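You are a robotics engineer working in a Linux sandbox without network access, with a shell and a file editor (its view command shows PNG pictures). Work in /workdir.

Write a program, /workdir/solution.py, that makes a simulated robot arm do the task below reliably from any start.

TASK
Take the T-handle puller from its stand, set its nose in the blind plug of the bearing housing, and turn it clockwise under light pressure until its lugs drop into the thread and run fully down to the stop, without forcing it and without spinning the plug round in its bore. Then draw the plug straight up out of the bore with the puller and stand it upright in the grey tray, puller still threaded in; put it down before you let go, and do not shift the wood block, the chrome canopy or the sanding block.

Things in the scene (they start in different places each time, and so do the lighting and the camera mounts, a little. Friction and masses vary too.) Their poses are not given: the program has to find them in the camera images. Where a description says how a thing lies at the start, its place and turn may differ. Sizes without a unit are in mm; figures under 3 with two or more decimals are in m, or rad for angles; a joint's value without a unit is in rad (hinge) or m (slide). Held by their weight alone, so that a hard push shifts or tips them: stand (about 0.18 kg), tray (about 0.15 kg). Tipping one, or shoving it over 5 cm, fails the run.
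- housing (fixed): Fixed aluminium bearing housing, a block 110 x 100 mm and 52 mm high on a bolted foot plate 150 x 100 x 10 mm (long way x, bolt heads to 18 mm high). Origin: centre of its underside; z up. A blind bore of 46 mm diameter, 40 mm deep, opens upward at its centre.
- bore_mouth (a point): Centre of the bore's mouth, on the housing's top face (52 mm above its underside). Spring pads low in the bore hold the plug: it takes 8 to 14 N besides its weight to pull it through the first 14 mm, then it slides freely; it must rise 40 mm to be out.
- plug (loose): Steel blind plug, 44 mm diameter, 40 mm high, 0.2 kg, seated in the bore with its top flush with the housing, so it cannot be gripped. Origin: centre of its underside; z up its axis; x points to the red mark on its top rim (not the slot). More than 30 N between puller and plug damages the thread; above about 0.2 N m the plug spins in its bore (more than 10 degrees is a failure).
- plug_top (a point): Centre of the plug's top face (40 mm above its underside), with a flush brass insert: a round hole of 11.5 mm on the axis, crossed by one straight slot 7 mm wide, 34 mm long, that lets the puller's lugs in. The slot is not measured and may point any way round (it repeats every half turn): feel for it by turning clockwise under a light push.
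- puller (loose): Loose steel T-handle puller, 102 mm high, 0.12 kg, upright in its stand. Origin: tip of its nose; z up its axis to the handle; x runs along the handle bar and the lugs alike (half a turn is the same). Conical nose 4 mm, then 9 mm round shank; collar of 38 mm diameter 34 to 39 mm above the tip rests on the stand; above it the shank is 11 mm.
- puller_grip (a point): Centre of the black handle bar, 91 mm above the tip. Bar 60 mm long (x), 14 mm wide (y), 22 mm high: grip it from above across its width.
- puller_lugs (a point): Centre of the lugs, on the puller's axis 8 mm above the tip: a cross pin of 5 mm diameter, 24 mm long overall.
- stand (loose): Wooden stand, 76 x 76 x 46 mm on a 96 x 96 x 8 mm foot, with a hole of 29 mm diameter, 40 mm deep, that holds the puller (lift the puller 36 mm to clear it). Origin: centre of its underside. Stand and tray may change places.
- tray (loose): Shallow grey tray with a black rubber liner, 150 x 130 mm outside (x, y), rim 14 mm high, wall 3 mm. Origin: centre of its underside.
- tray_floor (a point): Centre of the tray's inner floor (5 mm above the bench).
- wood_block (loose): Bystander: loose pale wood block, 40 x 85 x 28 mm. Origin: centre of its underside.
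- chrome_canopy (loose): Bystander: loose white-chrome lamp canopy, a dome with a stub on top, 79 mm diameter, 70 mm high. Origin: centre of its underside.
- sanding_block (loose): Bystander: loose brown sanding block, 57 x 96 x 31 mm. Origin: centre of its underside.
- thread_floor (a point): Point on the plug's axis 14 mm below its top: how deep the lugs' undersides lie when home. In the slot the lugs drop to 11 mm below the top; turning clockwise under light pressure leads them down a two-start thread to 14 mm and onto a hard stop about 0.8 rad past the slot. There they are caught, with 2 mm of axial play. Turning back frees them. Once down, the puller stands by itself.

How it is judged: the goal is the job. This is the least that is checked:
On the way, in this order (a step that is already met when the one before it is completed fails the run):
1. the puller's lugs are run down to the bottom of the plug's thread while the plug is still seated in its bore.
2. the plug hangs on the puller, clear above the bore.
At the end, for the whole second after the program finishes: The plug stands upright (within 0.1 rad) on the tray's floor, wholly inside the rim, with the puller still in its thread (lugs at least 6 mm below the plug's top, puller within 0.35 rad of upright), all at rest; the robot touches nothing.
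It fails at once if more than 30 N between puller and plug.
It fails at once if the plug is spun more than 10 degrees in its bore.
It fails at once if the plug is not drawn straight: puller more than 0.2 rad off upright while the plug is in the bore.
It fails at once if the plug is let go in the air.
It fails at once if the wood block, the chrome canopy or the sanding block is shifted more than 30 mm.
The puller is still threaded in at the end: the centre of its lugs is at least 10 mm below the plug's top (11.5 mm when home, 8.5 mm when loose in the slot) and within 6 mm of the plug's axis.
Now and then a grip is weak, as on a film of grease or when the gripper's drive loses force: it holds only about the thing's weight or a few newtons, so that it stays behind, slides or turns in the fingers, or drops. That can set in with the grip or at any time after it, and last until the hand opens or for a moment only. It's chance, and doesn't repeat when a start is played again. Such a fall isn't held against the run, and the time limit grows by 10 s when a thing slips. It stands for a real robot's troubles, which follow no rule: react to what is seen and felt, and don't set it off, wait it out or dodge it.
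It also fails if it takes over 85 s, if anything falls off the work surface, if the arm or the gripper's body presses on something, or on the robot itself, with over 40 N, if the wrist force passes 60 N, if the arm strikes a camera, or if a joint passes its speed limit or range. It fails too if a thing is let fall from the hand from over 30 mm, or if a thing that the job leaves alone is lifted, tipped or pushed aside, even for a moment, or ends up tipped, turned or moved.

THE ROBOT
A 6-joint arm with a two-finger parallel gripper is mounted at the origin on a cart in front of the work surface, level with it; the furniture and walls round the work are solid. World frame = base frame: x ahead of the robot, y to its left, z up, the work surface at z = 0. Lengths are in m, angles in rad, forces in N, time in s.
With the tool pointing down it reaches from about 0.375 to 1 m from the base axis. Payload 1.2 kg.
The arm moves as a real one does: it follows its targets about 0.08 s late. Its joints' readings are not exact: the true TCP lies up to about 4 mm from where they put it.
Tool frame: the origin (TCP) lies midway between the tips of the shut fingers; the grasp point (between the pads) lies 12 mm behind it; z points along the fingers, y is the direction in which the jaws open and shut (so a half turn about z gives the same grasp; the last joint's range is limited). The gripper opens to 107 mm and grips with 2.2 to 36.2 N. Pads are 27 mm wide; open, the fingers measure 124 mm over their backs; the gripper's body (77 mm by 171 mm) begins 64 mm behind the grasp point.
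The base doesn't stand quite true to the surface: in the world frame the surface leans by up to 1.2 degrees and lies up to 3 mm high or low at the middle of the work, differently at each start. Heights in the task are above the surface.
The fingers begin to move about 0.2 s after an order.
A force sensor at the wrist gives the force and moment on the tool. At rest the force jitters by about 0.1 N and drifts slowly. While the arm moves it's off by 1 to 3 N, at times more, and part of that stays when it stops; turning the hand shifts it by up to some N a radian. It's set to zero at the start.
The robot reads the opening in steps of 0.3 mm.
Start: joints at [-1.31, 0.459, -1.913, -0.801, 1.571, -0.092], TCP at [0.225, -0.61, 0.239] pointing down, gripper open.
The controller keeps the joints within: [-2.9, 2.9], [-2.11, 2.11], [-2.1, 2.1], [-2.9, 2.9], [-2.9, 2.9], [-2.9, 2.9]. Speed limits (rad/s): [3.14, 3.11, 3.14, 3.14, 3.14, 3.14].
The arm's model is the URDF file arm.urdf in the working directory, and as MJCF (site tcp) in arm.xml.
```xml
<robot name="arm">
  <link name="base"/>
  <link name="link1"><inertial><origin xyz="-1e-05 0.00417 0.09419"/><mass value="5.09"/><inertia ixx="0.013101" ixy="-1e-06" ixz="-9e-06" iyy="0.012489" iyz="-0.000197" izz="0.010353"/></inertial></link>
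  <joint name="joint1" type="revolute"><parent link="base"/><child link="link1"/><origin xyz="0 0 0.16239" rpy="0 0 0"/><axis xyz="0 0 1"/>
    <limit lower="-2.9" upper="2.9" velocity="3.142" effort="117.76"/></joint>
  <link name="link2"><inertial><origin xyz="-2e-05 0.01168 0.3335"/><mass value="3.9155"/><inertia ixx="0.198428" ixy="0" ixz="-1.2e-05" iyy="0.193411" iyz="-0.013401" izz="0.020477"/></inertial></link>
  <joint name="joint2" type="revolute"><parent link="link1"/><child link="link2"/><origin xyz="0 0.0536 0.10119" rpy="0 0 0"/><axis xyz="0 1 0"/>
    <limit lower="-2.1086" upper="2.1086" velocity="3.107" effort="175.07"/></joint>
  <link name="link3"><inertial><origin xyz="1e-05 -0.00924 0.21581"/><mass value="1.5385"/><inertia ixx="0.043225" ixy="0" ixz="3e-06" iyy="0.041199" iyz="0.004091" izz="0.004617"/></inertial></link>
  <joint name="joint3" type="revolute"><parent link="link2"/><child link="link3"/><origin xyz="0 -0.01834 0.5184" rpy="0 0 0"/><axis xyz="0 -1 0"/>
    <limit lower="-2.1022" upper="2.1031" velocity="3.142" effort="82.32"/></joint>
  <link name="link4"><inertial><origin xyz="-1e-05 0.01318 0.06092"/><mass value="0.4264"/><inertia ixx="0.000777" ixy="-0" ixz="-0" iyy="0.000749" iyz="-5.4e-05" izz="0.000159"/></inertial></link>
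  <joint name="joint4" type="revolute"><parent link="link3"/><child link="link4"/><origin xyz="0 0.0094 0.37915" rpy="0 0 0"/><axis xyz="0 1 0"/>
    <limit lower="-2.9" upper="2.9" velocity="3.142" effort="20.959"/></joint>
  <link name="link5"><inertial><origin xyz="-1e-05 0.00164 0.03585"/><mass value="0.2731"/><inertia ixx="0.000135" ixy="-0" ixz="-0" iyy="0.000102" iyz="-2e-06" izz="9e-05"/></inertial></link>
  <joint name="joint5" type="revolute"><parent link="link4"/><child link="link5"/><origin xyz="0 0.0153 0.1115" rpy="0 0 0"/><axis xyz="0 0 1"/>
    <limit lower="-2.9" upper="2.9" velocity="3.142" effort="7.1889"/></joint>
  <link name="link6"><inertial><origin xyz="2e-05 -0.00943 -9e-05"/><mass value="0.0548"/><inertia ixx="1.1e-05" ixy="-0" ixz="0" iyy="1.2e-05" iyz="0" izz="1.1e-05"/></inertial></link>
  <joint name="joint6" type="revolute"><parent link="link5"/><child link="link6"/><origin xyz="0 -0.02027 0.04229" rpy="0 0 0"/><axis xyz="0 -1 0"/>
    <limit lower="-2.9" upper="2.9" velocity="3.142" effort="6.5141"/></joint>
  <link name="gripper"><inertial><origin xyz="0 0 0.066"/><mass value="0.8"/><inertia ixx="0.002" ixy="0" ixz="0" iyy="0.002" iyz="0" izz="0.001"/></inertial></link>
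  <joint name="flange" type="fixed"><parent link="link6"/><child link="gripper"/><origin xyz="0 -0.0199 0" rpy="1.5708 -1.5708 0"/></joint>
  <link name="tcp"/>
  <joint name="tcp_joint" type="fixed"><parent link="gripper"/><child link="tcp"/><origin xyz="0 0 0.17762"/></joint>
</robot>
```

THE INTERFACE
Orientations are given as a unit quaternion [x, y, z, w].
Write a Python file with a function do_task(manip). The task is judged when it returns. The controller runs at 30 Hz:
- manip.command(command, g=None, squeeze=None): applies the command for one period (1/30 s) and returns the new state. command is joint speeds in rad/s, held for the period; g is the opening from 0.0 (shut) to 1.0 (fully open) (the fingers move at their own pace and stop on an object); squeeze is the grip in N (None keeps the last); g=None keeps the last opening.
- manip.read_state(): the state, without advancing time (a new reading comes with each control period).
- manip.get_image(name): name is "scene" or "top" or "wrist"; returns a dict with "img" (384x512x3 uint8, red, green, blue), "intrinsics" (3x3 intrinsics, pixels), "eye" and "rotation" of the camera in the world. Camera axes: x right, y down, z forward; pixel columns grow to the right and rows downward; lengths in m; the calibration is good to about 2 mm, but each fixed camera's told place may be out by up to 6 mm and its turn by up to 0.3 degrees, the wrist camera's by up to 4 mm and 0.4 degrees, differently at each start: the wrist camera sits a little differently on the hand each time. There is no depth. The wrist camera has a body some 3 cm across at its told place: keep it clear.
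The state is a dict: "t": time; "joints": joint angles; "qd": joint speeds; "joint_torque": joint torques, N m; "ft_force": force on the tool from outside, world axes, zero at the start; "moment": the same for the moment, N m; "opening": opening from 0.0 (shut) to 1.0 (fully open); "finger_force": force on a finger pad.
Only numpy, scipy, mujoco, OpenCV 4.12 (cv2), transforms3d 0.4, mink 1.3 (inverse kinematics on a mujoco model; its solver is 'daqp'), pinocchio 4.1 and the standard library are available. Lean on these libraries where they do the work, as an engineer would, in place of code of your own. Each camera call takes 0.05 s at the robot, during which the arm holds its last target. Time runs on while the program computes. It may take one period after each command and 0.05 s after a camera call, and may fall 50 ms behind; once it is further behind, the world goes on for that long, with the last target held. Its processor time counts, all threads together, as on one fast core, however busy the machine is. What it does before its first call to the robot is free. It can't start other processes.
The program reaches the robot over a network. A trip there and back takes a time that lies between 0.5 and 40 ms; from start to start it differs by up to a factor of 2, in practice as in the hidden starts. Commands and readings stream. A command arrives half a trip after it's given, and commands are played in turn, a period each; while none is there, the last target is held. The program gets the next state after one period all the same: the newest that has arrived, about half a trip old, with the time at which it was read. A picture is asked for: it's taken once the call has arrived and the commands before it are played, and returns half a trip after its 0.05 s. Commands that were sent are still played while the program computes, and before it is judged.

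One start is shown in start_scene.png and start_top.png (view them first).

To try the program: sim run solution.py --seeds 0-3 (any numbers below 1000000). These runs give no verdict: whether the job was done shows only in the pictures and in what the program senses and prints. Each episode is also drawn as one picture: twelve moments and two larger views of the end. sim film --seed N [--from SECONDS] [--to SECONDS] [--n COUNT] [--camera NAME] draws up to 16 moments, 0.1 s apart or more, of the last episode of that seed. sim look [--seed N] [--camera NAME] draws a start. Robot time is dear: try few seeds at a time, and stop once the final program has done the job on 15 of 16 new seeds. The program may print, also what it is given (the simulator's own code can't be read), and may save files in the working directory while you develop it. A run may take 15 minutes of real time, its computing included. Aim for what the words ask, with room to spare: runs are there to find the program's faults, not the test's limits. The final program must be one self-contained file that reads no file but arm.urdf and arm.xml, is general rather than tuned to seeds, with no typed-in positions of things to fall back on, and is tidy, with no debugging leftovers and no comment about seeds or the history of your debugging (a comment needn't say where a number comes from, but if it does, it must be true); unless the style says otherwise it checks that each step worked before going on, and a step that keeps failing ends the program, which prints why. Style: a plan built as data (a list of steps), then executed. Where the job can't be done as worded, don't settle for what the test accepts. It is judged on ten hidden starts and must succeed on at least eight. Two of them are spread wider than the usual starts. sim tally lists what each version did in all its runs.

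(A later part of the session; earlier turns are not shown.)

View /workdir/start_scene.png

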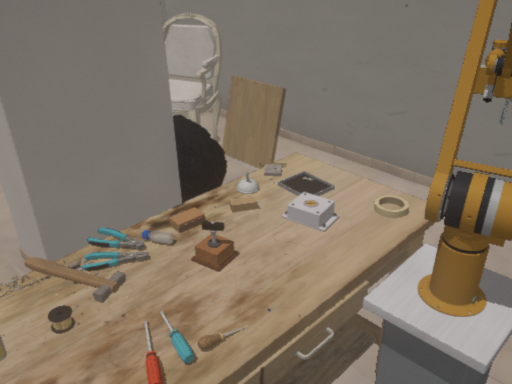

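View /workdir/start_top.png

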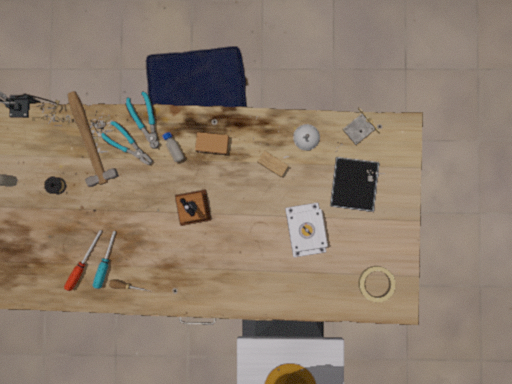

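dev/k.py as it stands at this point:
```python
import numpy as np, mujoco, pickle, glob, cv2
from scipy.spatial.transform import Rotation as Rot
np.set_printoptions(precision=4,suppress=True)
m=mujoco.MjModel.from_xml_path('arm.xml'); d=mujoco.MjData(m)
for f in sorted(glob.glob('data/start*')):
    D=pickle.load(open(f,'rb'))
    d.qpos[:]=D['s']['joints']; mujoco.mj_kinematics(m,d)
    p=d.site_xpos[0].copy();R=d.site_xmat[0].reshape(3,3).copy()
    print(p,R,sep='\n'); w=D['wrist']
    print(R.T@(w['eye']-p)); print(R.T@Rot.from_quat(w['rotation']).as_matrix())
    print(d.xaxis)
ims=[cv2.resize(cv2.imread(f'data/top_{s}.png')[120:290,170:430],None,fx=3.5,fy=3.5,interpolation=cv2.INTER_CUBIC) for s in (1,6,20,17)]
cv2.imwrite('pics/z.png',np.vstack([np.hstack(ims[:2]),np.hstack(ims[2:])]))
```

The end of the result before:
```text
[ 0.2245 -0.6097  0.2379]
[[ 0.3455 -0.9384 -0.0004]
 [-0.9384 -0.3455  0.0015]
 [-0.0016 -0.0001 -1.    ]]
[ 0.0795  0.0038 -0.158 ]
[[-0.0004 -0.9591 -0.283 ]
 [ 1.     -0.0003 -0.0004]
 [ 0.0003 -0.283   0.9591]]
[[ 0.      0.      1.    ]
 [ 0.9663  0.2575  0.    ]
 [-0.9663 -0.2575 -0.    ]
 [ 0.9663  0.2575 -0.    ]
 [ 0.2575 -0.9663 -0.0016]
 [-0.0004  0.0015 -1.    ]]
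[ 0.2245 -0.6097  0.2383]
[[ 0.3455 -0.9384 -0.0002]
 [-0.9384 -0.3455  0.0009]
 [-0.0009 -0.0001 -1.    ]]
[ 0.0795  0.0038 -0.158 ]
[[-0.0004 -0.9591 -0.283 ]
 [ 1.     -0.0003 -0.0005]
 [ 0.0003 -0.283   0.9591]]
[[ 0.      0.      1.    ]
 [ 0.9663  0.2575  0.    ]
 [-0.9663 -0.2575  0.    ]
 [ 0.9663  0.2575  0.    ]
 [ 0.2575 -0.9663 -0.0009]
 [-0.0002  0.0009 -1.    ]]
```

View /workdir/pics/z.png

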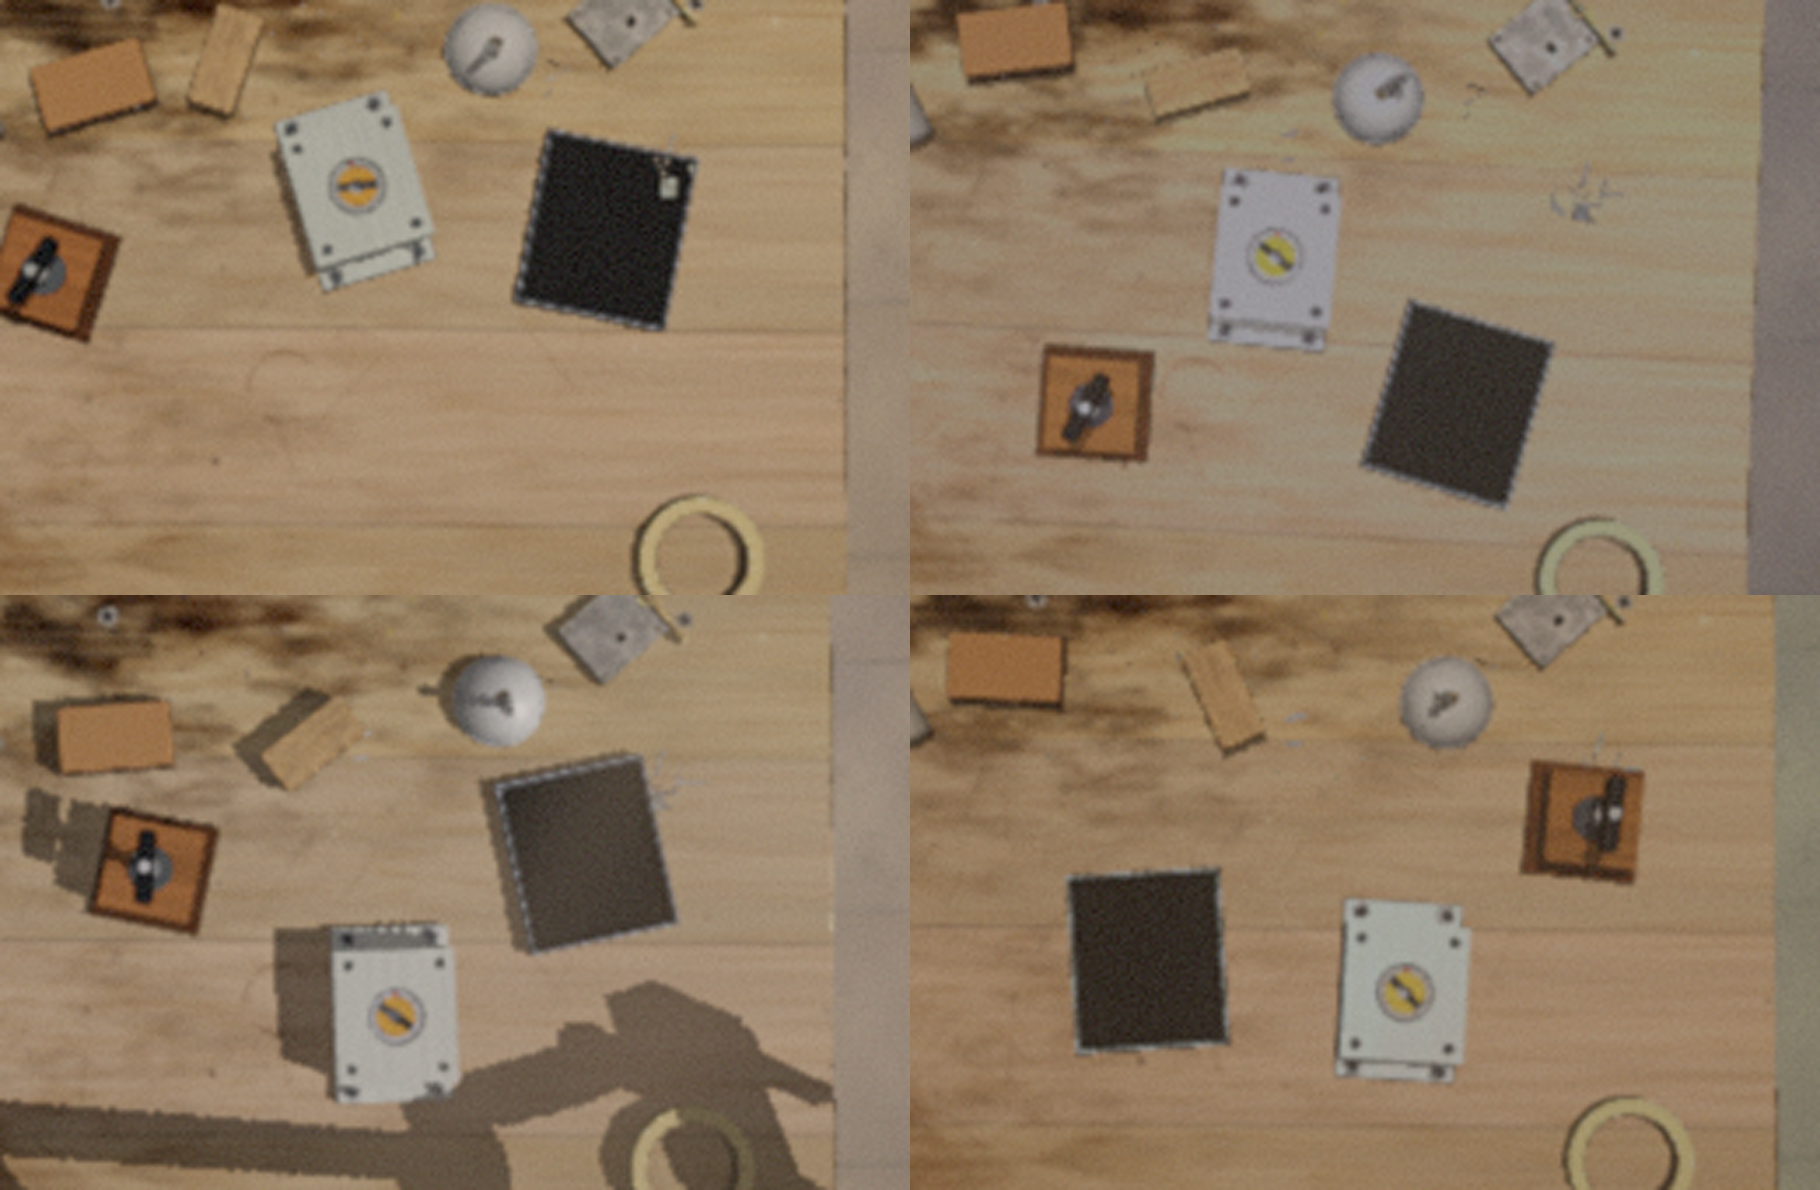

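```bash
cd /workdir; cat > dev/base.py <<'E'
import cv2
import mujoco
import numpy as np
from scipy.optimize import least_squares
from scipy.spatial.transform import Rotation

cv2.setNumThreads(1)
DT = 1 / 30
UP = np.array([0.0, 0.0, 1.0])

class View:
    """One picture with the pose of the camera that took it."""

    def __init__(self, shot):
        self.img = shot["img"]
        self.K = np.array(shot["intrinsics"], float)
        self.eye = np.array(shot["eye"], float)
        self.R = Rotation.from_quat(shot["rotation"]).as_matrix()

    def project(self, points):
        c = (np.asarray(points) - self.eye) @ self.R @ self.K.T
        return c[..., :2] / c[..., 2:]

    def on_plane(self, pixel, z):
        ray = self.R @ np.linalg.solve(self.K, [pixel[0], pixel[1], 1.0])
        return self.eye + ray * (z - self.eye[2]) / ray[2]

class Plan:
    """A view redrawn to scale on a level plane: columns run along x, rows along y."""

    def __init__(self, view, centre, half, res):
        self.res = res
        self.corner = np.array([centre[0] - half[0], centre[1] - half[1], centre[2]])
        H = view.K @ view.R.T @ np.column_stack([[res, 0, 0], [0, res, 0], self.corner - view.eye])
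        size = (int(2 * half[0] / res) + 1, int(2 * half[1] / res) + 1)
        self.rgb = cv2.warpPerspective(view.img.astype(np.float32), H, size,
                                       flags=cv2.INTER_LINEAR | cv2.WARP_INVERSE_MAP,
                                       borderMode=cv2.BORDER_REPLICATE)
        self.log = np.log(self.rgb + 12)
        self.light = self.log.mean(2)
        self.warm = self.log[..., 0] - self.log[..., 2]
        self.red = self.log[..., 0] - self.log[..., 1]

    def point(self, col, row):
        return self.corner + self.res * np.array([col, row, 0.0])

    def best(self, score):
        _, value, _, (col, row) = cv2.minMaxLoc(score)
        return value, self.point(col, row)

    def ring(self, layer, inner, outer):
        n = int(outer / self.res) + 1
        r = np.hypot(*np.mgrid[-n:n + 1, -n:n + 1]) * self.res
        k = ((r >= inner) & (r <= outer)).astype(np.float32)
        return cv2.filter2D(layer, -1, k / k.sum())

    def patch(self, layer, yaw, x, y):
        n = int(np.hypot(np.abs(x).max(), np.abs(y).max()) / self.res) + 1
        v, u = np.mgrid[-n:n + 1, -n:n + 1] * self.res
        a, b = u * np.cos(yaw) + v * np.sin(yaw), v * np.cos(yaw) - u * np.sin(yaw)
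        k = ((a >= x[0]) & (a <= x[1]) & (b >= y[0]) & (b <= y[1])).astype(np.float32)
        return cv2.filter2D(layer, -1, k / k.sum())

REACH_CENTRE, REACH_HALF = (0.62, 0.0), (0.38, 0.62)

def survey(view, z, res=0.003):
    return Plan(view, (*REACH_CENTRE, z), REACH_HALF, res)

def find_housing(view):
    p = survey(view, 0.052)
    face = p.ring(p.warm, 0.025, 0.046)
    spread = np.sqrt(np.maximum(p.ring(p.warm ** 2, 0.025, 0.046) - face ** 2, 0))
    dull = np.maximum(np.median(p.light) - p.ring(p.light, 0.025, 0.046), 0)
    return p.best(p.ring(p.warm, 0.006, 0.015) - face - 2 * spread - dull)

def find_stand(view):
    p = survey(view, 0.046)
    wood = p.ring(p.red, 0.022, 0.038)
    contrast = np.minimum(wood - p.ring(p.red, 0, 0.016), wood - p.ring(p.red, 0.075, 0.09))
    return p.best(contrast)

def find_tray(view):
    p = survey(view, 0.010, 0.004)
    tone = p.light + p.warm
    found = []
    for yaw in np.arange(0, np.pi, np.pi / 18):
        inside = np.maximum.reduce([p.patch(tone, yaw, x, y) for x in ((-.068, 0), (0, .068)) for y in ((-.058, 0), (0, .058))])
        outside = np.minimum.reduce([p.patch(tone, yaw, x, y) for x, y in (
            ((.078, .095), (-.06, .06)), ((-.095, -.078), (-.06, .06)),
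            ((-.07, .07), (.068, .085)), ((-.07, .07), (-.085, -.068)))])
        found.append((*p.best(outside - inside), yaw))
    return max(found, key=lambda f: f[0])
E
cat > dev/t1.py <<'E'
exec(open('dev/base.py').read())
import pickle,glob,time
np.set_printoptions(precision=3,suppress=True)
D=pickle.load(open('data/start_1_527581.pkl','rb'))['top']
out=[]
for s in range(24):
    D['img']=cv2.imread(f'data/top_{s}.png')[...,::-1].copy()
    v=View(D); t=time.time()
    r=[find_housing(v),find_stand(v),find_tray(v)]
    print(s,[(round(a[0],2),a[1][:2]) for a in r],round(time.time()-t,2))
    im=D['img'][...,::-1].copy()
    for a,c in zip(r,[(255,0,0),(0,255,0),(0,0,255)]): cv2.circle(im,tuple(int(x) for x in v.project(a[1])),4,c,-1)
    out.append(im[90:300,130:430])
cv2.imwrite('pics/z.png',np.vstack([np.hstack(out[i*6:i*6+6]) for i in range(4)]))
E
python3 dev/t1.py
```

View /workdir/pics/z.png

```text
0 [(0.6, array([ 0.657, -0.08 ])), (0.21, array([ 0.447, -0.209])), (1.38, array([0.592, 0.232]))] 0.43
1 [(0.64, array([0.663, 0.055])), (0.24, array([0.591, 0.316])), (1.43, array([ 0.628, -0.156]))] 0.43
2 [(0.67, array([ 0.603, -0.035])), (0.2, array([ 0.663, -0.242])), (1.5, array([0.58, 0.34]))] 0.42
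3 [(0.59, array([0.582, 0.07 ])), (0.2, array([ 0.489, -0.14 ])), (1.43, array([0.572, 0.34 ]))] 0.42
4 [(0.6, array([ 0.672, -0.002])), (0.22, array([0.447, 0.343])), (1.56, array([ 0.476, -0.2  ]))] 0.41
5 [(0.54, array([0.558, 0.001])), (0.25, array([0.573, 0.247])), (1.47, array([ 0.532, -0.26 ]))] 0.41
6 [(0.46, array([0.606, 0.049])), (0.18, array([0.486, 0.199])), (0.96, array([ 0.484, -0.108]))] 0.42
7 [(0.6, array([ 0.648, -0.038])), (0.21, array([0.459, 0.217])), (1.7, array([ 0.524, -0.224]))] 0.43
8 [(0.59, array([0.546, 0.064])), (0.23, array([0.42 , 0.361])), (1.46, array([ 0.512, -0.14 ]))] 0.44
9 [(0.65, array([0.375, 0.619])), (0.22, array([ 0.507, -0.239])), (1.48, array([0.604, 0.144]))] 0.42
10 [(0.57, array([ 0.669, -0.038])), (0.22, array([ 0.588, -0.275])), (1.0, array([0.46 , 0.296]))] 0.43
11 [(0.63, array([0.477, 0.103])), (0.2, array([ 0.483, -0.164])), (1.42, array([0.504, 0.312]))] 0.44
12 [(0.44, array([ 0.636, -0.002])), (0.23, array([ 0.609, -0.164])), (1.53, array([0.624, 0.248]))] 0.42
13 [(0.56, array([ 0.579, -0.029])), (0.19, array([ 0.597, -0.227])), (0.99, array([0.592, 0.152]))] 0.45
14 [(0.66, array([0.621, 0.052])), (0.21, array([ 0.633, -0.179])), (1.49, array([0.448, 0.196]))] 0.44
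15 [(0.41, array([0.48 , 0.055])), (0.26, array([ 0.576, -0.284])), (0.92, array([0.464, 0.34 ]))] 0.46
16 [(0.6, array([0.372, 0.619])), (0.26, array([ 0.591, -0.23 ])), (1.53, array([0.456, 0.34 ]))] 0.46
17 [(0.52, array([ 0.489, -0.059])), (0.17, array([ 0.63 , -0.215])), (1.01, array([0.516, 0.156]))] 0.46
18 [(0.67, array([0.468, 0.076])), (0.17, array([0.426, 0.295])), (1.5, array([ 0.62 , -0.156]))] 0.46
19 [(0.58, array([ 0.465, -0.062])), (0.19, array([0.651, 0.28 ])), (1.47, array([ 0.628, -0.2  ]))] 0.48
20 [(0.56, array([0.471, 0.022])), (0.23, array([0.588, 0.226])), (0.64, array([ 0.604, -0.136]))] 0.48
21 [(0.51, array([0.582, 0.013])), (0.21, array([ 0.522, -0.239])), (0.94, array([0.468, 0.36 ]))] 0.47
22 [(0.53, array([0.576, 0.04 ])), (0.3, array([ 0.549, -0.188])), (1.5, array([0.556, 0.264]))] 0.48
23 [(0.68, array([ 0.66 , -0.023])), (0.18, array([0.447, 0.301])), (1.44, array([ 0.5, -0.2]))] 0.49
```

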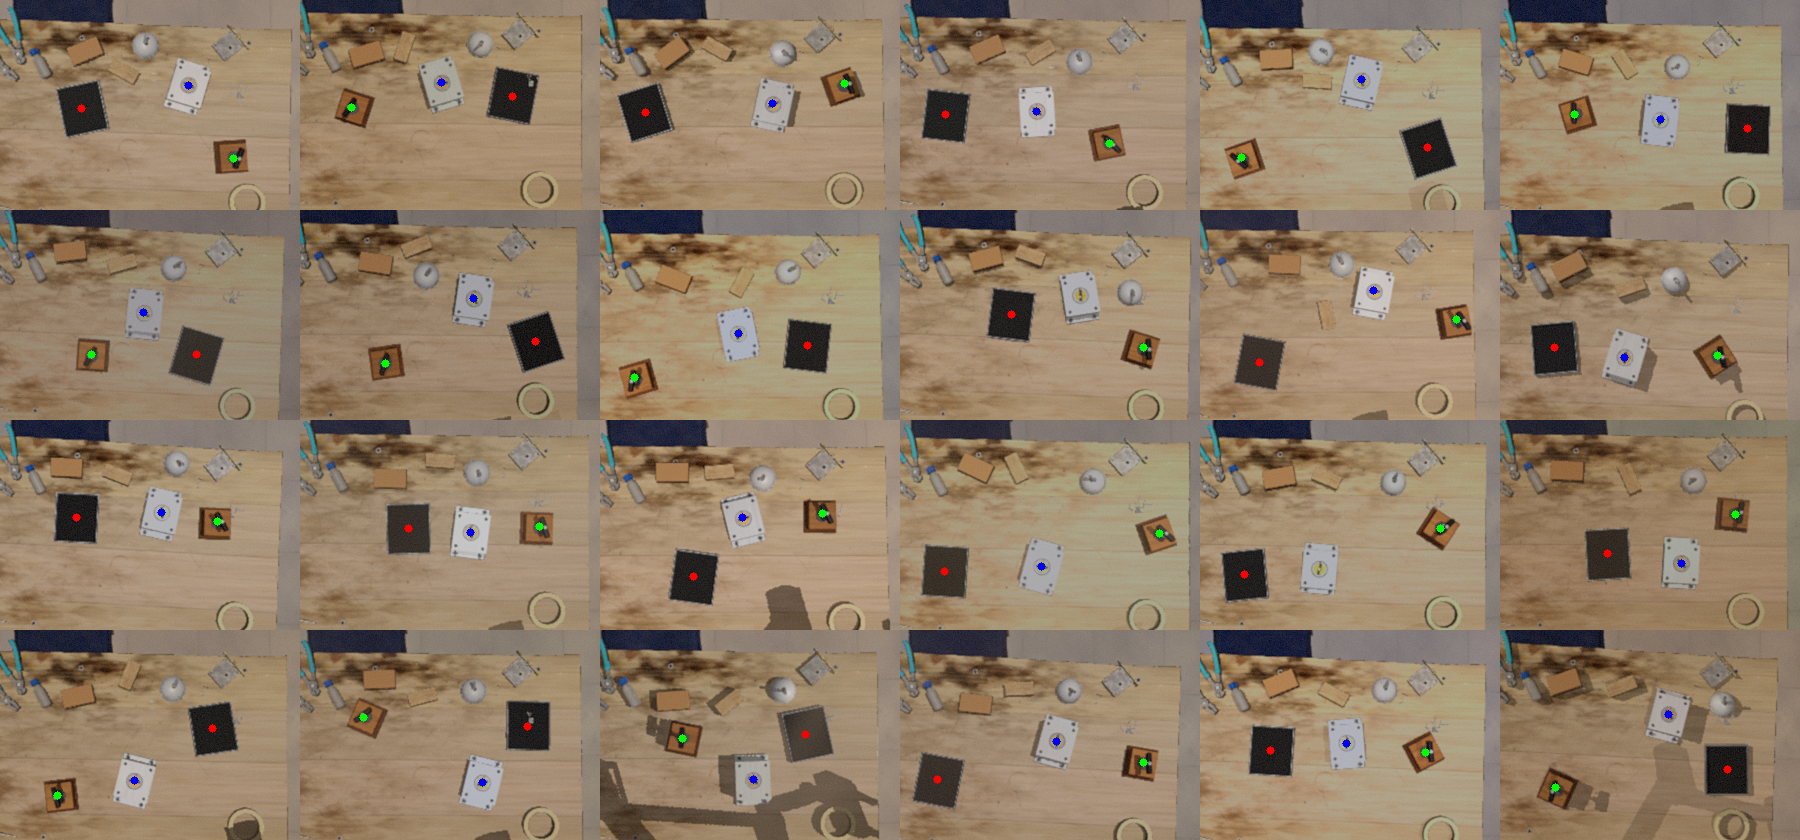

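```bash
cd /workdir; python3 - <<'E'
s=open('dev/base.py').read()
s=s.replace("    return p.best(p.ring(p.warm, 0.006, 0.015) - face - 2 * spread - dull)","    brass = np.minimum(p.ring(p.warm, 0.006, 0.015) - face, 2 * (np.median(p.warm) - face))\n    return p.best(brass - 2 * spread - dull)")
s=s.replace("import mujoco","import mink\nimport mujoco")
open('dev/base.py','w').write(s)
E
python3 dev/t1.py | cut -c1-45
cat > dev/arm.py <<'E'
def down(yaw):
    return Rotation.from_euler("z", yaw).as_matrix() @ np.diag([1.0, -1.0, -1.0])

class Arm:
    def __init__(self, manip):
        self.manip = manip
        self.model = mujoco.MjModel.from_xml_path("arm.xml")
        self.data = mujoco.MjData(self.model)
        self.config = mink.Configuration(self.model)
        self.task = mink.FrameTask("tcp", "site", position_cost=1.0, orientation_cost=0.3)
        self.state = manip.read_state()
        self.q = np.array(self.state["joints"])
        self.pos, R = self.fk(self.q)
        self.yaw = np.arctan2(R[1, 0], R[0, 0])
    def fk(self, q):
        self.data.qpos[:] = q
        mujoco.mj_kinematics(self.model, self.data)
        return self.data.site_xpos[0].copy(), self.data.site_xmat[0].reshape(3, 3).copy()
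    def ik(self, pos, R, q):
        self.config.update(q)
        self.task.set_target(mink.SE3.from_rotation_and_translation(mink.SO3.from_matrix(R), pos))
        for _ in range(2):
            self.config.integrate_inplace(mink.solve_ik(self.config, [self.task], 1.0, "daqp", damping=1e-6, limits=[]), 1.0)
        return self.config.q.copy()
    def step(self, pos=None, yaw=None, g=None, squeeze=None):
        if pos is not None: self.pos = np.array(pos, float)
        if yaw is not None: self.yaw = yaw
        speed = np.clip((self.ik(self.pos, down(self.yaw), self.q) - self.q) / DT, -2.7, 2.7)
        self.q = self.q + speed * DT
        self.state = self.manip.command(speed, g=g, squeeze=squeeze)
    def hold(self, t, **k):
        for _ in range(round(t / DT)): self.step(**k)
    def move(self, pos, yaw=None, v=0.35, w=1.3):
        p0, y0 = self.pos.copy(), self.yaw
        yaw = y0 if yaw is None else yaw
        d = np.linalg.norm(pos - p0)
        n = int(max(d / v, abs(yaw - y0) / w, np.sqrt(d * 3), 0.3) / DT) + 1
        for i in range(1, n + 1):
            u = i / n; s = u ** 3 * (10 - 15 * u + 6 * u * u)
            self.step(p0 + s * (pos - p0), y0 + s * (yaw - y0))
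E
cat > dev/rec.py <<'E'
import pickle, os
class Rec:
    def __init__(s,m): s.m=m; s.log=[]; s.shots=[]; s.st=None
    def read_state(s): s.st=s.m.read_state(); return s.st
    def command(s,c,g=None,squeeze=None):
        s.st=s.m.command(c,g=g,squeeze=squeeze); s.log.append(dict(s.st,cmd=np.array(c),g=g,sq=squeeze)); return s.st
    def get_image(s,n):
        d=s.m.get_image(n); s.shots.append(dict(d,name=n,state=s.st,i=len(s.log))); return d
    def save(s):
        k='data/run_%06d.pkl'%int(abs(s.shots[0]['eye'][0])*1e6); pickle.dump(dict(log=s.log,shots=s.shots),open(k,'wb')); print('saved',k)
E
cat > dev/p1.py <<'E'
def do_task(m):
    m=Rec(m); a=Arm(m)
    v=View(m.get_image('top')); m.get_image('scene')
    H=find_housing(v)[1]; S=find_stand(v)[1]
    for P,z,ys in ((H,0.135,(-1.57,0,1.57)),(S,0.16,(1.57,0,-1.57))):
        a.move(np.r_[P[:2],0.2],ys[0])
        for y in ys:
            a.move(np.r_[P[:2],z],y); a.hold(0.3); m.get_image('wrist')
        a.move(np.r_[P[:2],0.2]); a.hold(0.3); m.get_image('wrist')
    m.save()
E
cat dev/base.py dev/arm.py dev/rec.py dev/p1.py > probe.py; sim run probe.py --seeds 1,20
```

```text
0 [(0.49, array([ 0.657, -0.077])), (0.21, ar
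1 [(0.56, array([0.663, 0.058])), (0.24, arra
2 [(0.56, array([ 0.606, -0.035])), (0.2, arr
3 [(0.53, array([0.582, 0.067])), (0.2, array
4 [(0.52, array([ 0.672, -0.002])), (0.22, ar
5 [(0.54, array([0.558, 0.001])), (0.25, arra
6 [(0.46, array([0.606, 0.049])), (0.18, arra
7 [(0.6, array([ 0.648, -0.038])), (0.21, arr
8 [(0.59, array([0.546, 0.064])), (0.23, arra
9 [(0.62, array([ 0.657, -0.056])), (0.22, ar
10 [(0.55, array([ 0.666, -0.038])), (0.22, a
11 [(0.51, array([0.48 , 0.103])), (0.2, arra
12 [(0.44, array([ 0.636, -0.002])), (0.23, a
13 [(0.56, array([ 0.579, -0.029])), (0.19, a
14 [(0.57, array([0.618, 0.052])), (0.21, arr
15 [(0.41, array([0.48 , 0.055])), (0.26, arr
16 [(0.55, array([0.474, 0.118])), (0.26, arr
17 [(0.52, array([ 0.489, -0.059])), (0.17, a
18 [(0.58, array([0.468, 0.076])), (0.17, arr
19 [(0.58, array([ 0.465, -0.062])), (0.19, a
20 [(0.48, array([0.474, 0.025])), (0.23, arr
21 [(0.48, array([0.585, 0.01 ])), (0.21, arr
22 [(0.53, array([0.576, 0.04 ])), (0.3, arra
23 [(0.57, array([ 0.66, -0.02])), (0.18, arr
seed 1: ran (14.02 s)
  peaks (forces smoothed over 0.04 s; joint_speed as a share of its limit): {'wrist_N': 6.62, 'joint_speed': 0.75}
  printed:
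    saved data/run_550003.pkl
seed 20: ran (13.69 s)
  peaks (forces smoothed over 0.04 s; joint_speed as a share of its limit): {'wrist_N': 6.5, 'joint_speed': 0.75}
  printed:
    saved data/run_516626.pkl
seed 1 drawn, picture: /workdir/pics/film_4_1.png
seed 20 drawn, picture: /workdir/pics/film_4_20.png
2 run
```

```bash
cd /workdir; cat > dev/shots.py <<'E'
import pickle,sys,cv2,numpy as np
ims=[]
for f in sys.argv[1:]:
    ims+=[s['img'][...,::-1] for s in pickle.load(open(f,'rb'))['shots'] if s['name']=='wrist']
while len(ims)%4: ims.append(ims[0]*0)
cv2.imwrite('pics/z.png',np.vstack([np.hstack(ims[i:i+4]) for i in range(0,len(ims),4)]))
E
python3 dev/shots.py data/run_550003.pkl data/run_516626.pkl
python3 - <<'E'
import pickle,numpy as np
np.set_printoptions(precision=3,suppress=True,linewidth=170)
L=pickle.load(open('data/run_550003.pkl','rb'))['log']
q=np.cumsum([l['cmd'] for l in L],0)/30+L[0]['joints']
for i in range(0,len(L),7):
    l=L[i];print(i,round(l['t'],2),l['ft_force'],l['moment'],(q[i]-l['joints'])*1000)
E
```

View /workdir/pics/z.png

```text
0 0.16 [ 0.016  0.173 -0.068] [ 0.012 -0.006 -0.008] [ 0.031 -0.152 -1.2   -2.609 -0.006  0.043]
7 0.39 [-0.62  -0.646  0.342] [-0.035  0.021 -0.002] [  8.461  -6.278 -11.662  -5.388   0.041  10.118]
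14 0.62 [-0.817  0.308 -0.41 ] [-0.055  0.032  0.009] [ 26.892 -15.269 -32.06  -15.981   0.045  34.725]
21 0.86 [-2.425  1.709 -3.545] [ 0.14   0.114 -0.018] [ 53.812 -18.991 -45.32  -23.554   0.078  68.033]
28 1.09 [-2.748  0.208  1.023] [-0.019  0.072 -0.012] [  83.153   -8.5   -151.256  -18.234    0.252  101.694]
35 1.32 [ 0.263 -0.075  2.092] [ 0.03   0.054 -0.02 ] [  94.596   12.339 -179.854   -5.283    0.208  115.906]
42 1.56 [-1.539  0.446  0.471] [ 0.072  0.09  -0.013] [  75.278   26.093 -150.179    9.755    0.127   96.899]
49 1.79 [-2.518  1.558  1.069] [ 0.076  0.097 -0.017] [  43.413   23.645 -145.858   15.069   -0.011   60.754]
56 2.02 [-1.436  0.147 -0.324] [ 0.055  0.094 -0.007] [  16.212   12.912 -160.677   10.188   -0.021   26.47 ]
63 2.26 [-0.667  0.377  0.315] [ 0.023  0.117 -0.013] [   1.047    3.227 -177.63     2.528    0.01     3.751]
70 2.49 [-1.272  0.068  1.716] [ 0.001  0.126 -0.016] [  -0.003   24.765 -192.046  -28.121   -0.014   -0.085]
77 2.73 [-0.807 -1.804 -0.226] [-0.003  0.143 -0.013] [   0.199   20.55  -187.046  -25.521    0.021   -0.121]
84 2.96 [-2.222 -0.628  0.351] [ 0.005  0.126 -0.022] [   0.334   -0.687 -181.202    0.578    0.039   -0.089]
91 3.25 [-1.129 -0.173 -0.028] [ 0.008  0.132 -0.02 ] [   0.336    3.475 -181.706    0.791   -0.014   -7.023]
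98 3.48 [-0.663 -0.171 -0.154] [ 0.007  0.125 -0.009] [   0.35     3.488 -181.692    0.798    0.014  -89.07 ]
105 3.72 [0.098 0.414 0.218] [0.003 0.113 0.007] [   0.31     3.467 -181.672    0.801    0.054 -166.946]
112 3.95 [-0.789  1.342 -1.825] [0.006 0.107 0.045] [   0.332    3.489 -181.695    0.814    0.041 -160.133]
119 4.18 [0.462 2.797 0.509] [0.019 0.106 0.074] [   0.313    3.515 -181.687    0.809    0.003  -74.485]
126 4.42 [0.728 3.295 0.679] [0.023 0.093 0.07 ] [   0.312    3.418 -181.708    0.793    0.01    -3.157]
133 4.65 [0.737 3.058 0.572] [0.022 0.102 0.058] [   0.349    1.474 -181.687    0.807    0.034   -0.037]
140 4.95 [0.287 3.007 0.423] [0.019 0.113 0.055] [   0.108    0.735 -181.689    0.82     0.017  -33.686]
147 5.18 [0.464 4.067 1.208] [0.042 0.106 0.069] [   0.04     0.696 -181.669    0.814    0.018 -129.265]
154 5.42 [-0.735  4.742 -0.912] [0.031 0.103 0.091] [   0.052    0.672 -181.714    0.815    0.011 -175.689]
161 5.65 [-1.298  5.619 -0.868] [0.041 0.127 0.104] [   0.047    0.697 -181.703    0.8      0.019 -129.237]
168 5.88 [-3.127  5.511 -0.404] [0.047 0.137 0.084] [   0.033    0.666 -181.694    0.78     0.002  -33.423]
175 6.12 [-3.175  5.522 -0.185] [0.05  0.144 0.089] [   0.026    0.697 -181.687    0.795    0.022   -0.139]
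182 6.41 [-3.235  5.39  -0.01 ] [0.047 0.137 0.087] [   0.063   -2.25  -180.925    4.227   -0.       0.047]
189 6.64 [-3.562  4.702 -1.075] [0.057 0.142 0.071] [   0.042  -40.068 -166.905   45.498   -0.007    0.081]
196 6.88 [-3.04   5.61   1.085] [0.049 0.131 0.074] [  -0.216    5.791 -182.573    2.781    0.022    0.07 ]
203 7.11 [-3.016  5.711 -0.057] [0.043 0.134 0.083] [  -0.19    -2.185 -181.441    0.171   -0.026    0.056]
210 7.41 [-3.079  2.682  0.046] [-0.07   0.099  0.052] [  30.603   -5.359 -188.924   -3.56     0.217   27.08 ]
217 7.64 [-4.693  4.364  0.199] [-0.007  0.11   0.071] [  67.675    0.494 -180.459    0.421    0.193   64.054]
224 7.88 [-3.736  7.291 -0.213] [0.12  0.154 0.095] [  37.557    8.5   -167.8      7.654   -0.367   41.36 ]
231 8.11 [-3.296  6.064  0.021] [0.071 0.135 0.097] [  -2.839    1.289 -180.507    0.624   -0.51     1.888]
238 8.34 [-3.192  4.426  0.503] [-0.002  0.112  0.077] [   1.234   29.362 -192.315  -31.102   -0.016    0.019]
245 8.57 [-2.797  5.305 -0.448] [0.015 0.118 0.073] [   1.756   -3.349 -180.753    0.157   -0.025    0.014]
252 8.87 [-3.276  5.175  0.143] [0.011 0.118 0.081] [   0.717    2.352 -181.656    0.771   -0.016    2.204]
259 9.1 [-2.98   4.905 -0.125] [-0.006  0.114  0.095] [   0.14     2.359 -181.609    0.793   -0.025   74.252]
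266 9.33 [-1.992  4.943  0.521] [-0.001  0.119  0.084] [   0.101    2.346 -181.628    0.789   -0.013  159.74 ]
273 9.57 [-0.227  5.317  1.178] [-0.004  0.103  0.067] [   0.089    2.364 -181.622    0.821   -0.019  166.604]
280 9.8 [0.561 3.007 1.859] [-0.015  0.096  0.045] [   0.11     2.347 -181.621    0.8     -0.011   88.581]
287 10.03 [0.798 3.1   0.395] [-0.033  0.088  0.051] [   0.121    2.367 -181.639    0.769   -0.01     6.522]
294 10.27 [0.969 3.096 0.512] [-0.023  0.104  0.049] [   0.061    1.883 -181.617    0.807    0.007   -0.083]
301 10.57 [0.721 3.2   0.141] [-0.028  0.091  0.058] [  -0.027    0.76  -181.609    0.81     0.025   22.511]
308 10.8 [-0.058  3.607  0.207] [-0.027  0.094  0.052] [  -0.028    0.69  -181.63     0.785    0.036  116.475]
315 11.03 [-0.205  0.544  1.438] [-0.039  0.104  0.012] [  -0.01     0.689 -181.596    0.819    0.044  174.653]
322 11.27 [ 0.225 -0.036  0.257] [-0.039  0.12  -0.015] [  -0.032    0.705 -181.627    0.807    0.041  140.83 ]
329 11.5 [-1.253 -0.734 -0.337] [-0.049  0.122 -0.025] [  -0.032    0.679 -181.59     0.784    0.015   46.074]
336 11.73 [-1.277 -0.681 -0.274] [-0.05   0.122 -0.02 ] [  -0.008    0.689 -181.623    0.768   -0.008    0.447]
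343 12.03 [-1.168 -0.745 -0.186] [-0.039  0.109 -0.02 ] [  -0.02     0.21  -181.452    1.361    0.017   -0.086]
350 12.26 [-1.195  0.904 -0.719] [-0.043  0.129 -0.022] [   0.03   -28.381 -170.272   31.989    0.004   -0.074]
357 12.49 [-1.738 -0.51   0.794] [-0.033  0.13  -0.011] [  -0.121    3.854 -182.703    0.742    0.023   -0.08 ]
```

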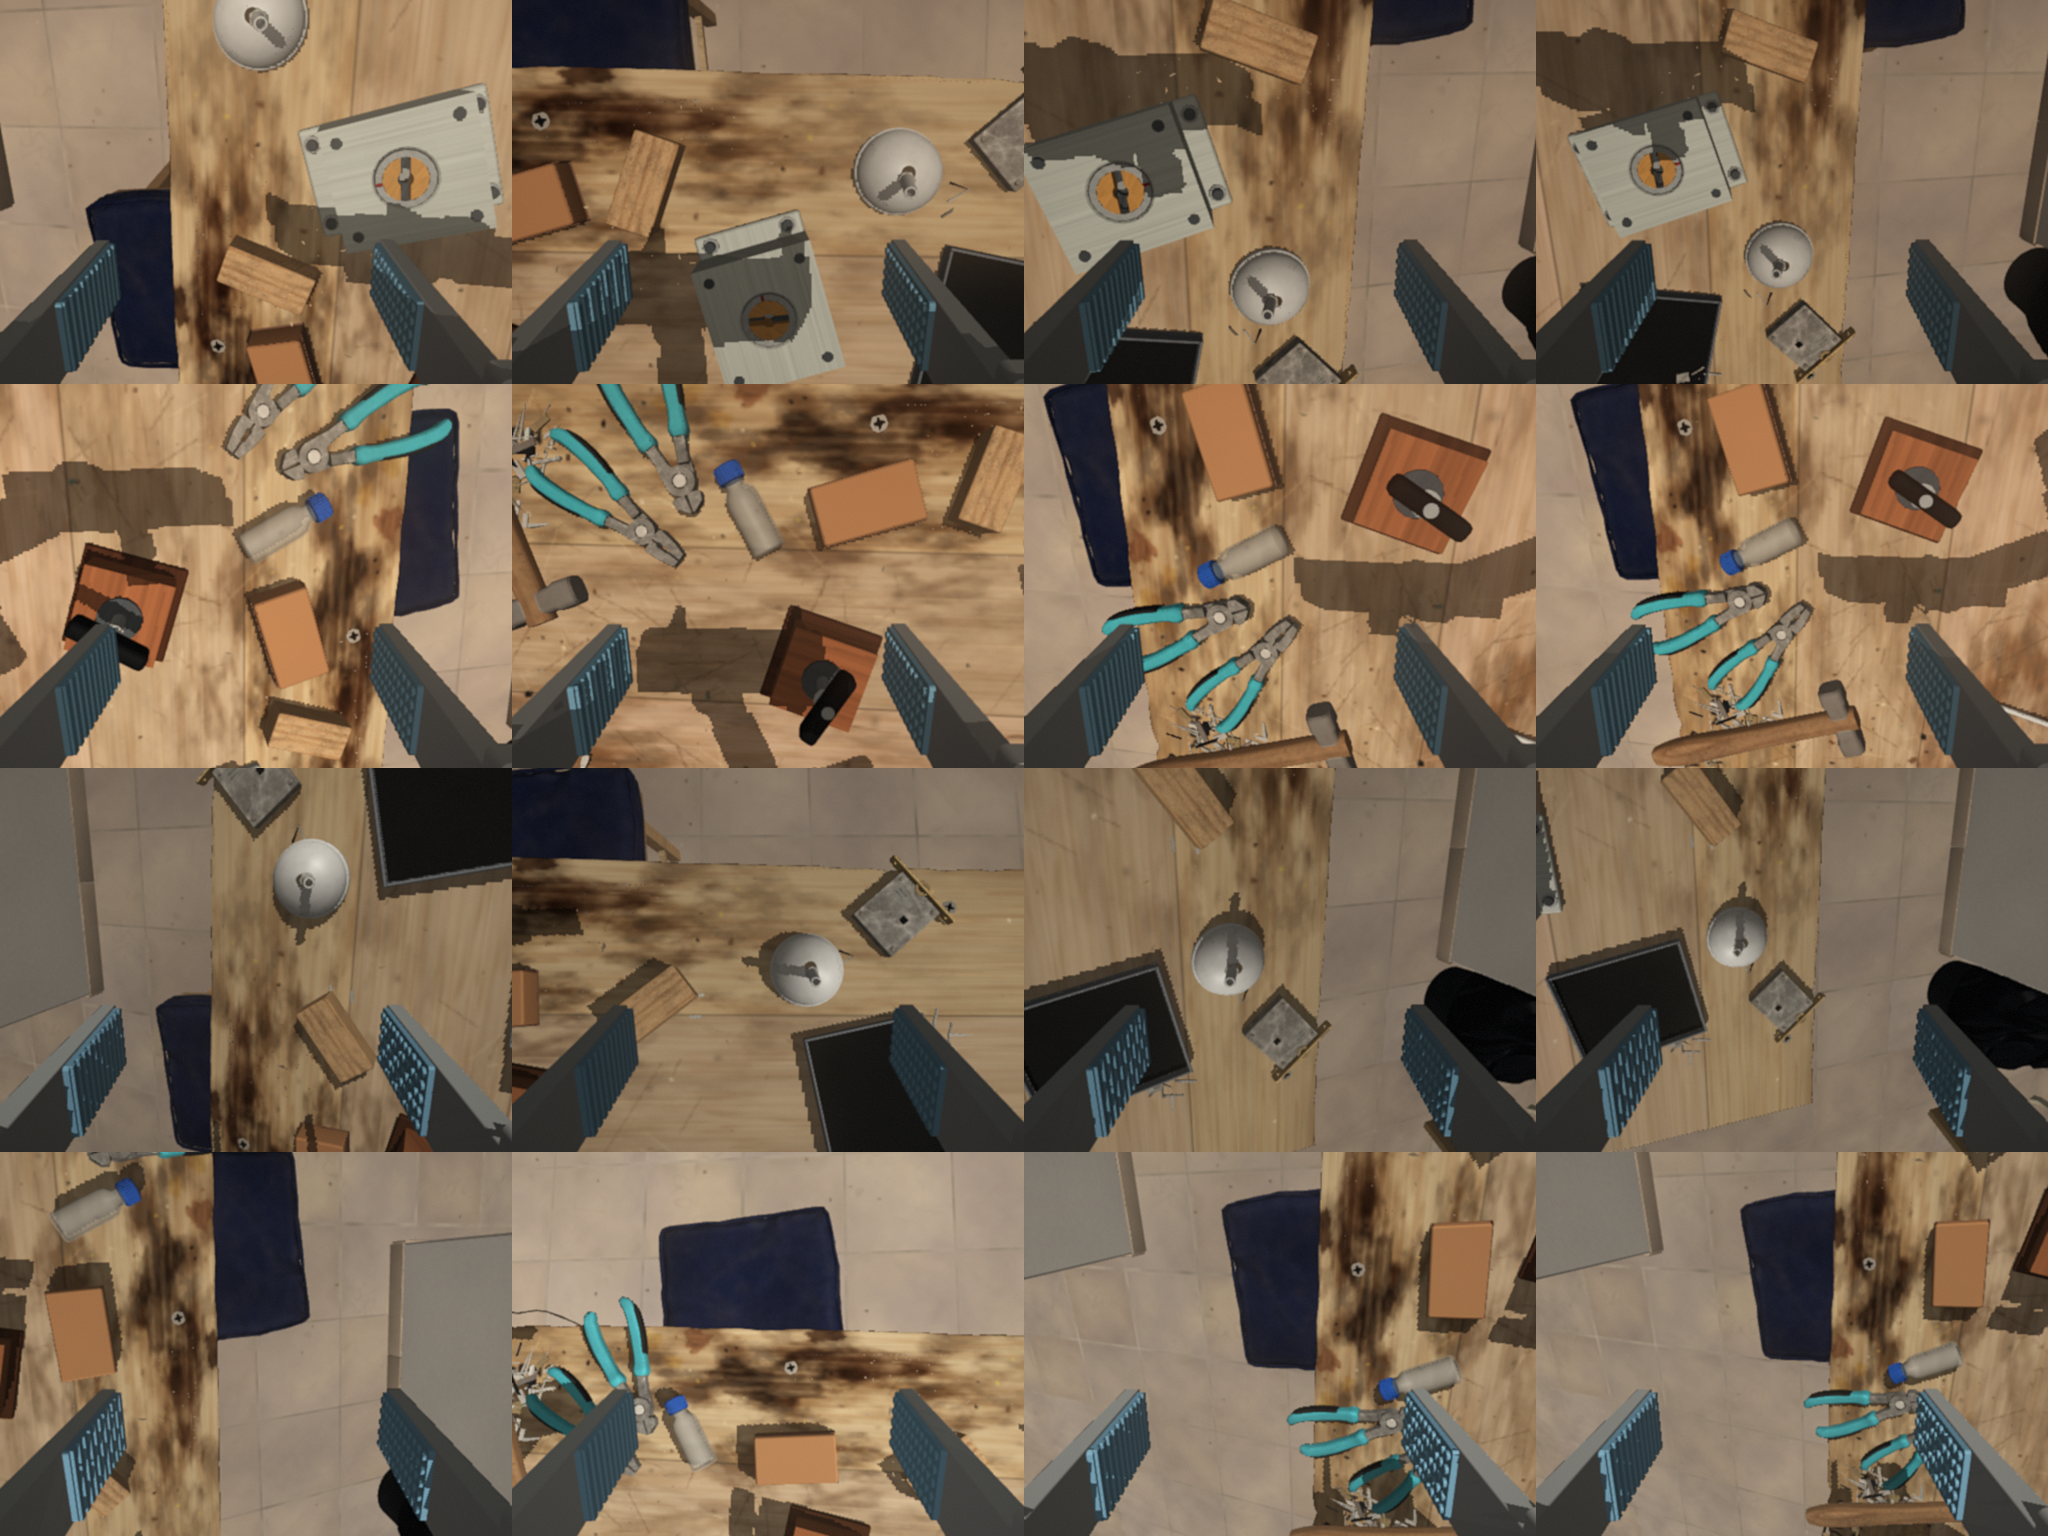

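```bash
cd /workdir; cat > dev/reach.py <<'E'
import numpy as np
a,b,c,h,L=.5184,.37915,.15379,.26358,.19752
def ok(r,z,s,t=0):
    rr=np.sqrt(r*r-.06**2)
    pit=(np.pi/2 if s>0 else 1.5*np.pi)-t
    x=rr-L*np.sin(t)-c*np.sin(pit); y=z+L*np.cos(t)-c*np.cos(pit)-h
    D=(x*x+y*y-a*a-b*b)/(2*a*b)
    if abs(D)>1: return False
    e=np.arccos(D); q2=np.arctan2(x,y)-np.arctan2(b*np.sin(e),a+b*np.cos(e)); q4=pit-q2-e
    return e<2.08 and abs(q4)<2.88 and e>.15
for s in (1,-1):
  for t in (0,.05*-s,.1*-s,.2*-s):
    print(s,t,[(z,[round(f([r for r in np.arange(.25,1.1,.002) if ok(r,z,s,t)]),3) for f in (min,max)][s<0].item()) for z in (.02,.09,.11,.14,.16,.18,.22,.26)])
E
python3 dev/reach.py
```

View /workdir/pics/film_4_1.png

```text
1 0 [(0.02, 0.626), (0.09, 0.628), (0.11, 0.626), (0.14, 0.622), (0.16, 0.618), (0.18, 0.614), (0.22, 0.602), (0.26, 0.586)]
1 -0.05 [(0.02, 0.616), (0.09, 0.616), (0.11, 0.614), (0.14, 0.61), (0.16, 0.606), (0.18, 0.602), (0.22, 0.59), (0.26, 0.572)]
1 -0.1 [(0.02, 0.606), (0.09, 0.606), (0.11, 0.604), (0.14, 0.598), (0.16, 0.594), (0.18, 0.59), (0.22, 0.576), (0.26, 0.558)]
1 -0.2 [(0.02, 0.586), (0.09, 0.582), (0.11, 0.58), (0.14, 0.574), (0.16, 0.57), (0.18, 0.564), (0.22, 0.55), (0.26, 0.53)]
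-1 0 [(0.02, 0.73), (0.09, 0.718), (0.11, 0.712), (0.14, 0.704), (0.16, 0.696), (0.18, 0.688), (0.22, 0.668), (0.26, 0.642)]
-1 0.05 [(0.02, 0.746), (0.09, 0.734), (0.11, 0.73), (0.14, 0.722), (0.16, 0.714), (0.18, 0.706), (0.22, 0.688), (0.26, 0.664)]
-1 0.1 [(0.02, 0.76), (0.09, 0.752), (0.11, 0.746), (0.14, 0.738), (0.16, 0.732), (0.18, 0.724), (0.22, 0.708), (0.26, 0.686)]
-1 0.2 [(0.02, 0.784), (0.09, 0.782), (0.11, 0.778), (0.14, 0.772), (0.16, 0.766), (0.18, 0.76), (0.22, 0.744), (0.26, 0.726)]
```

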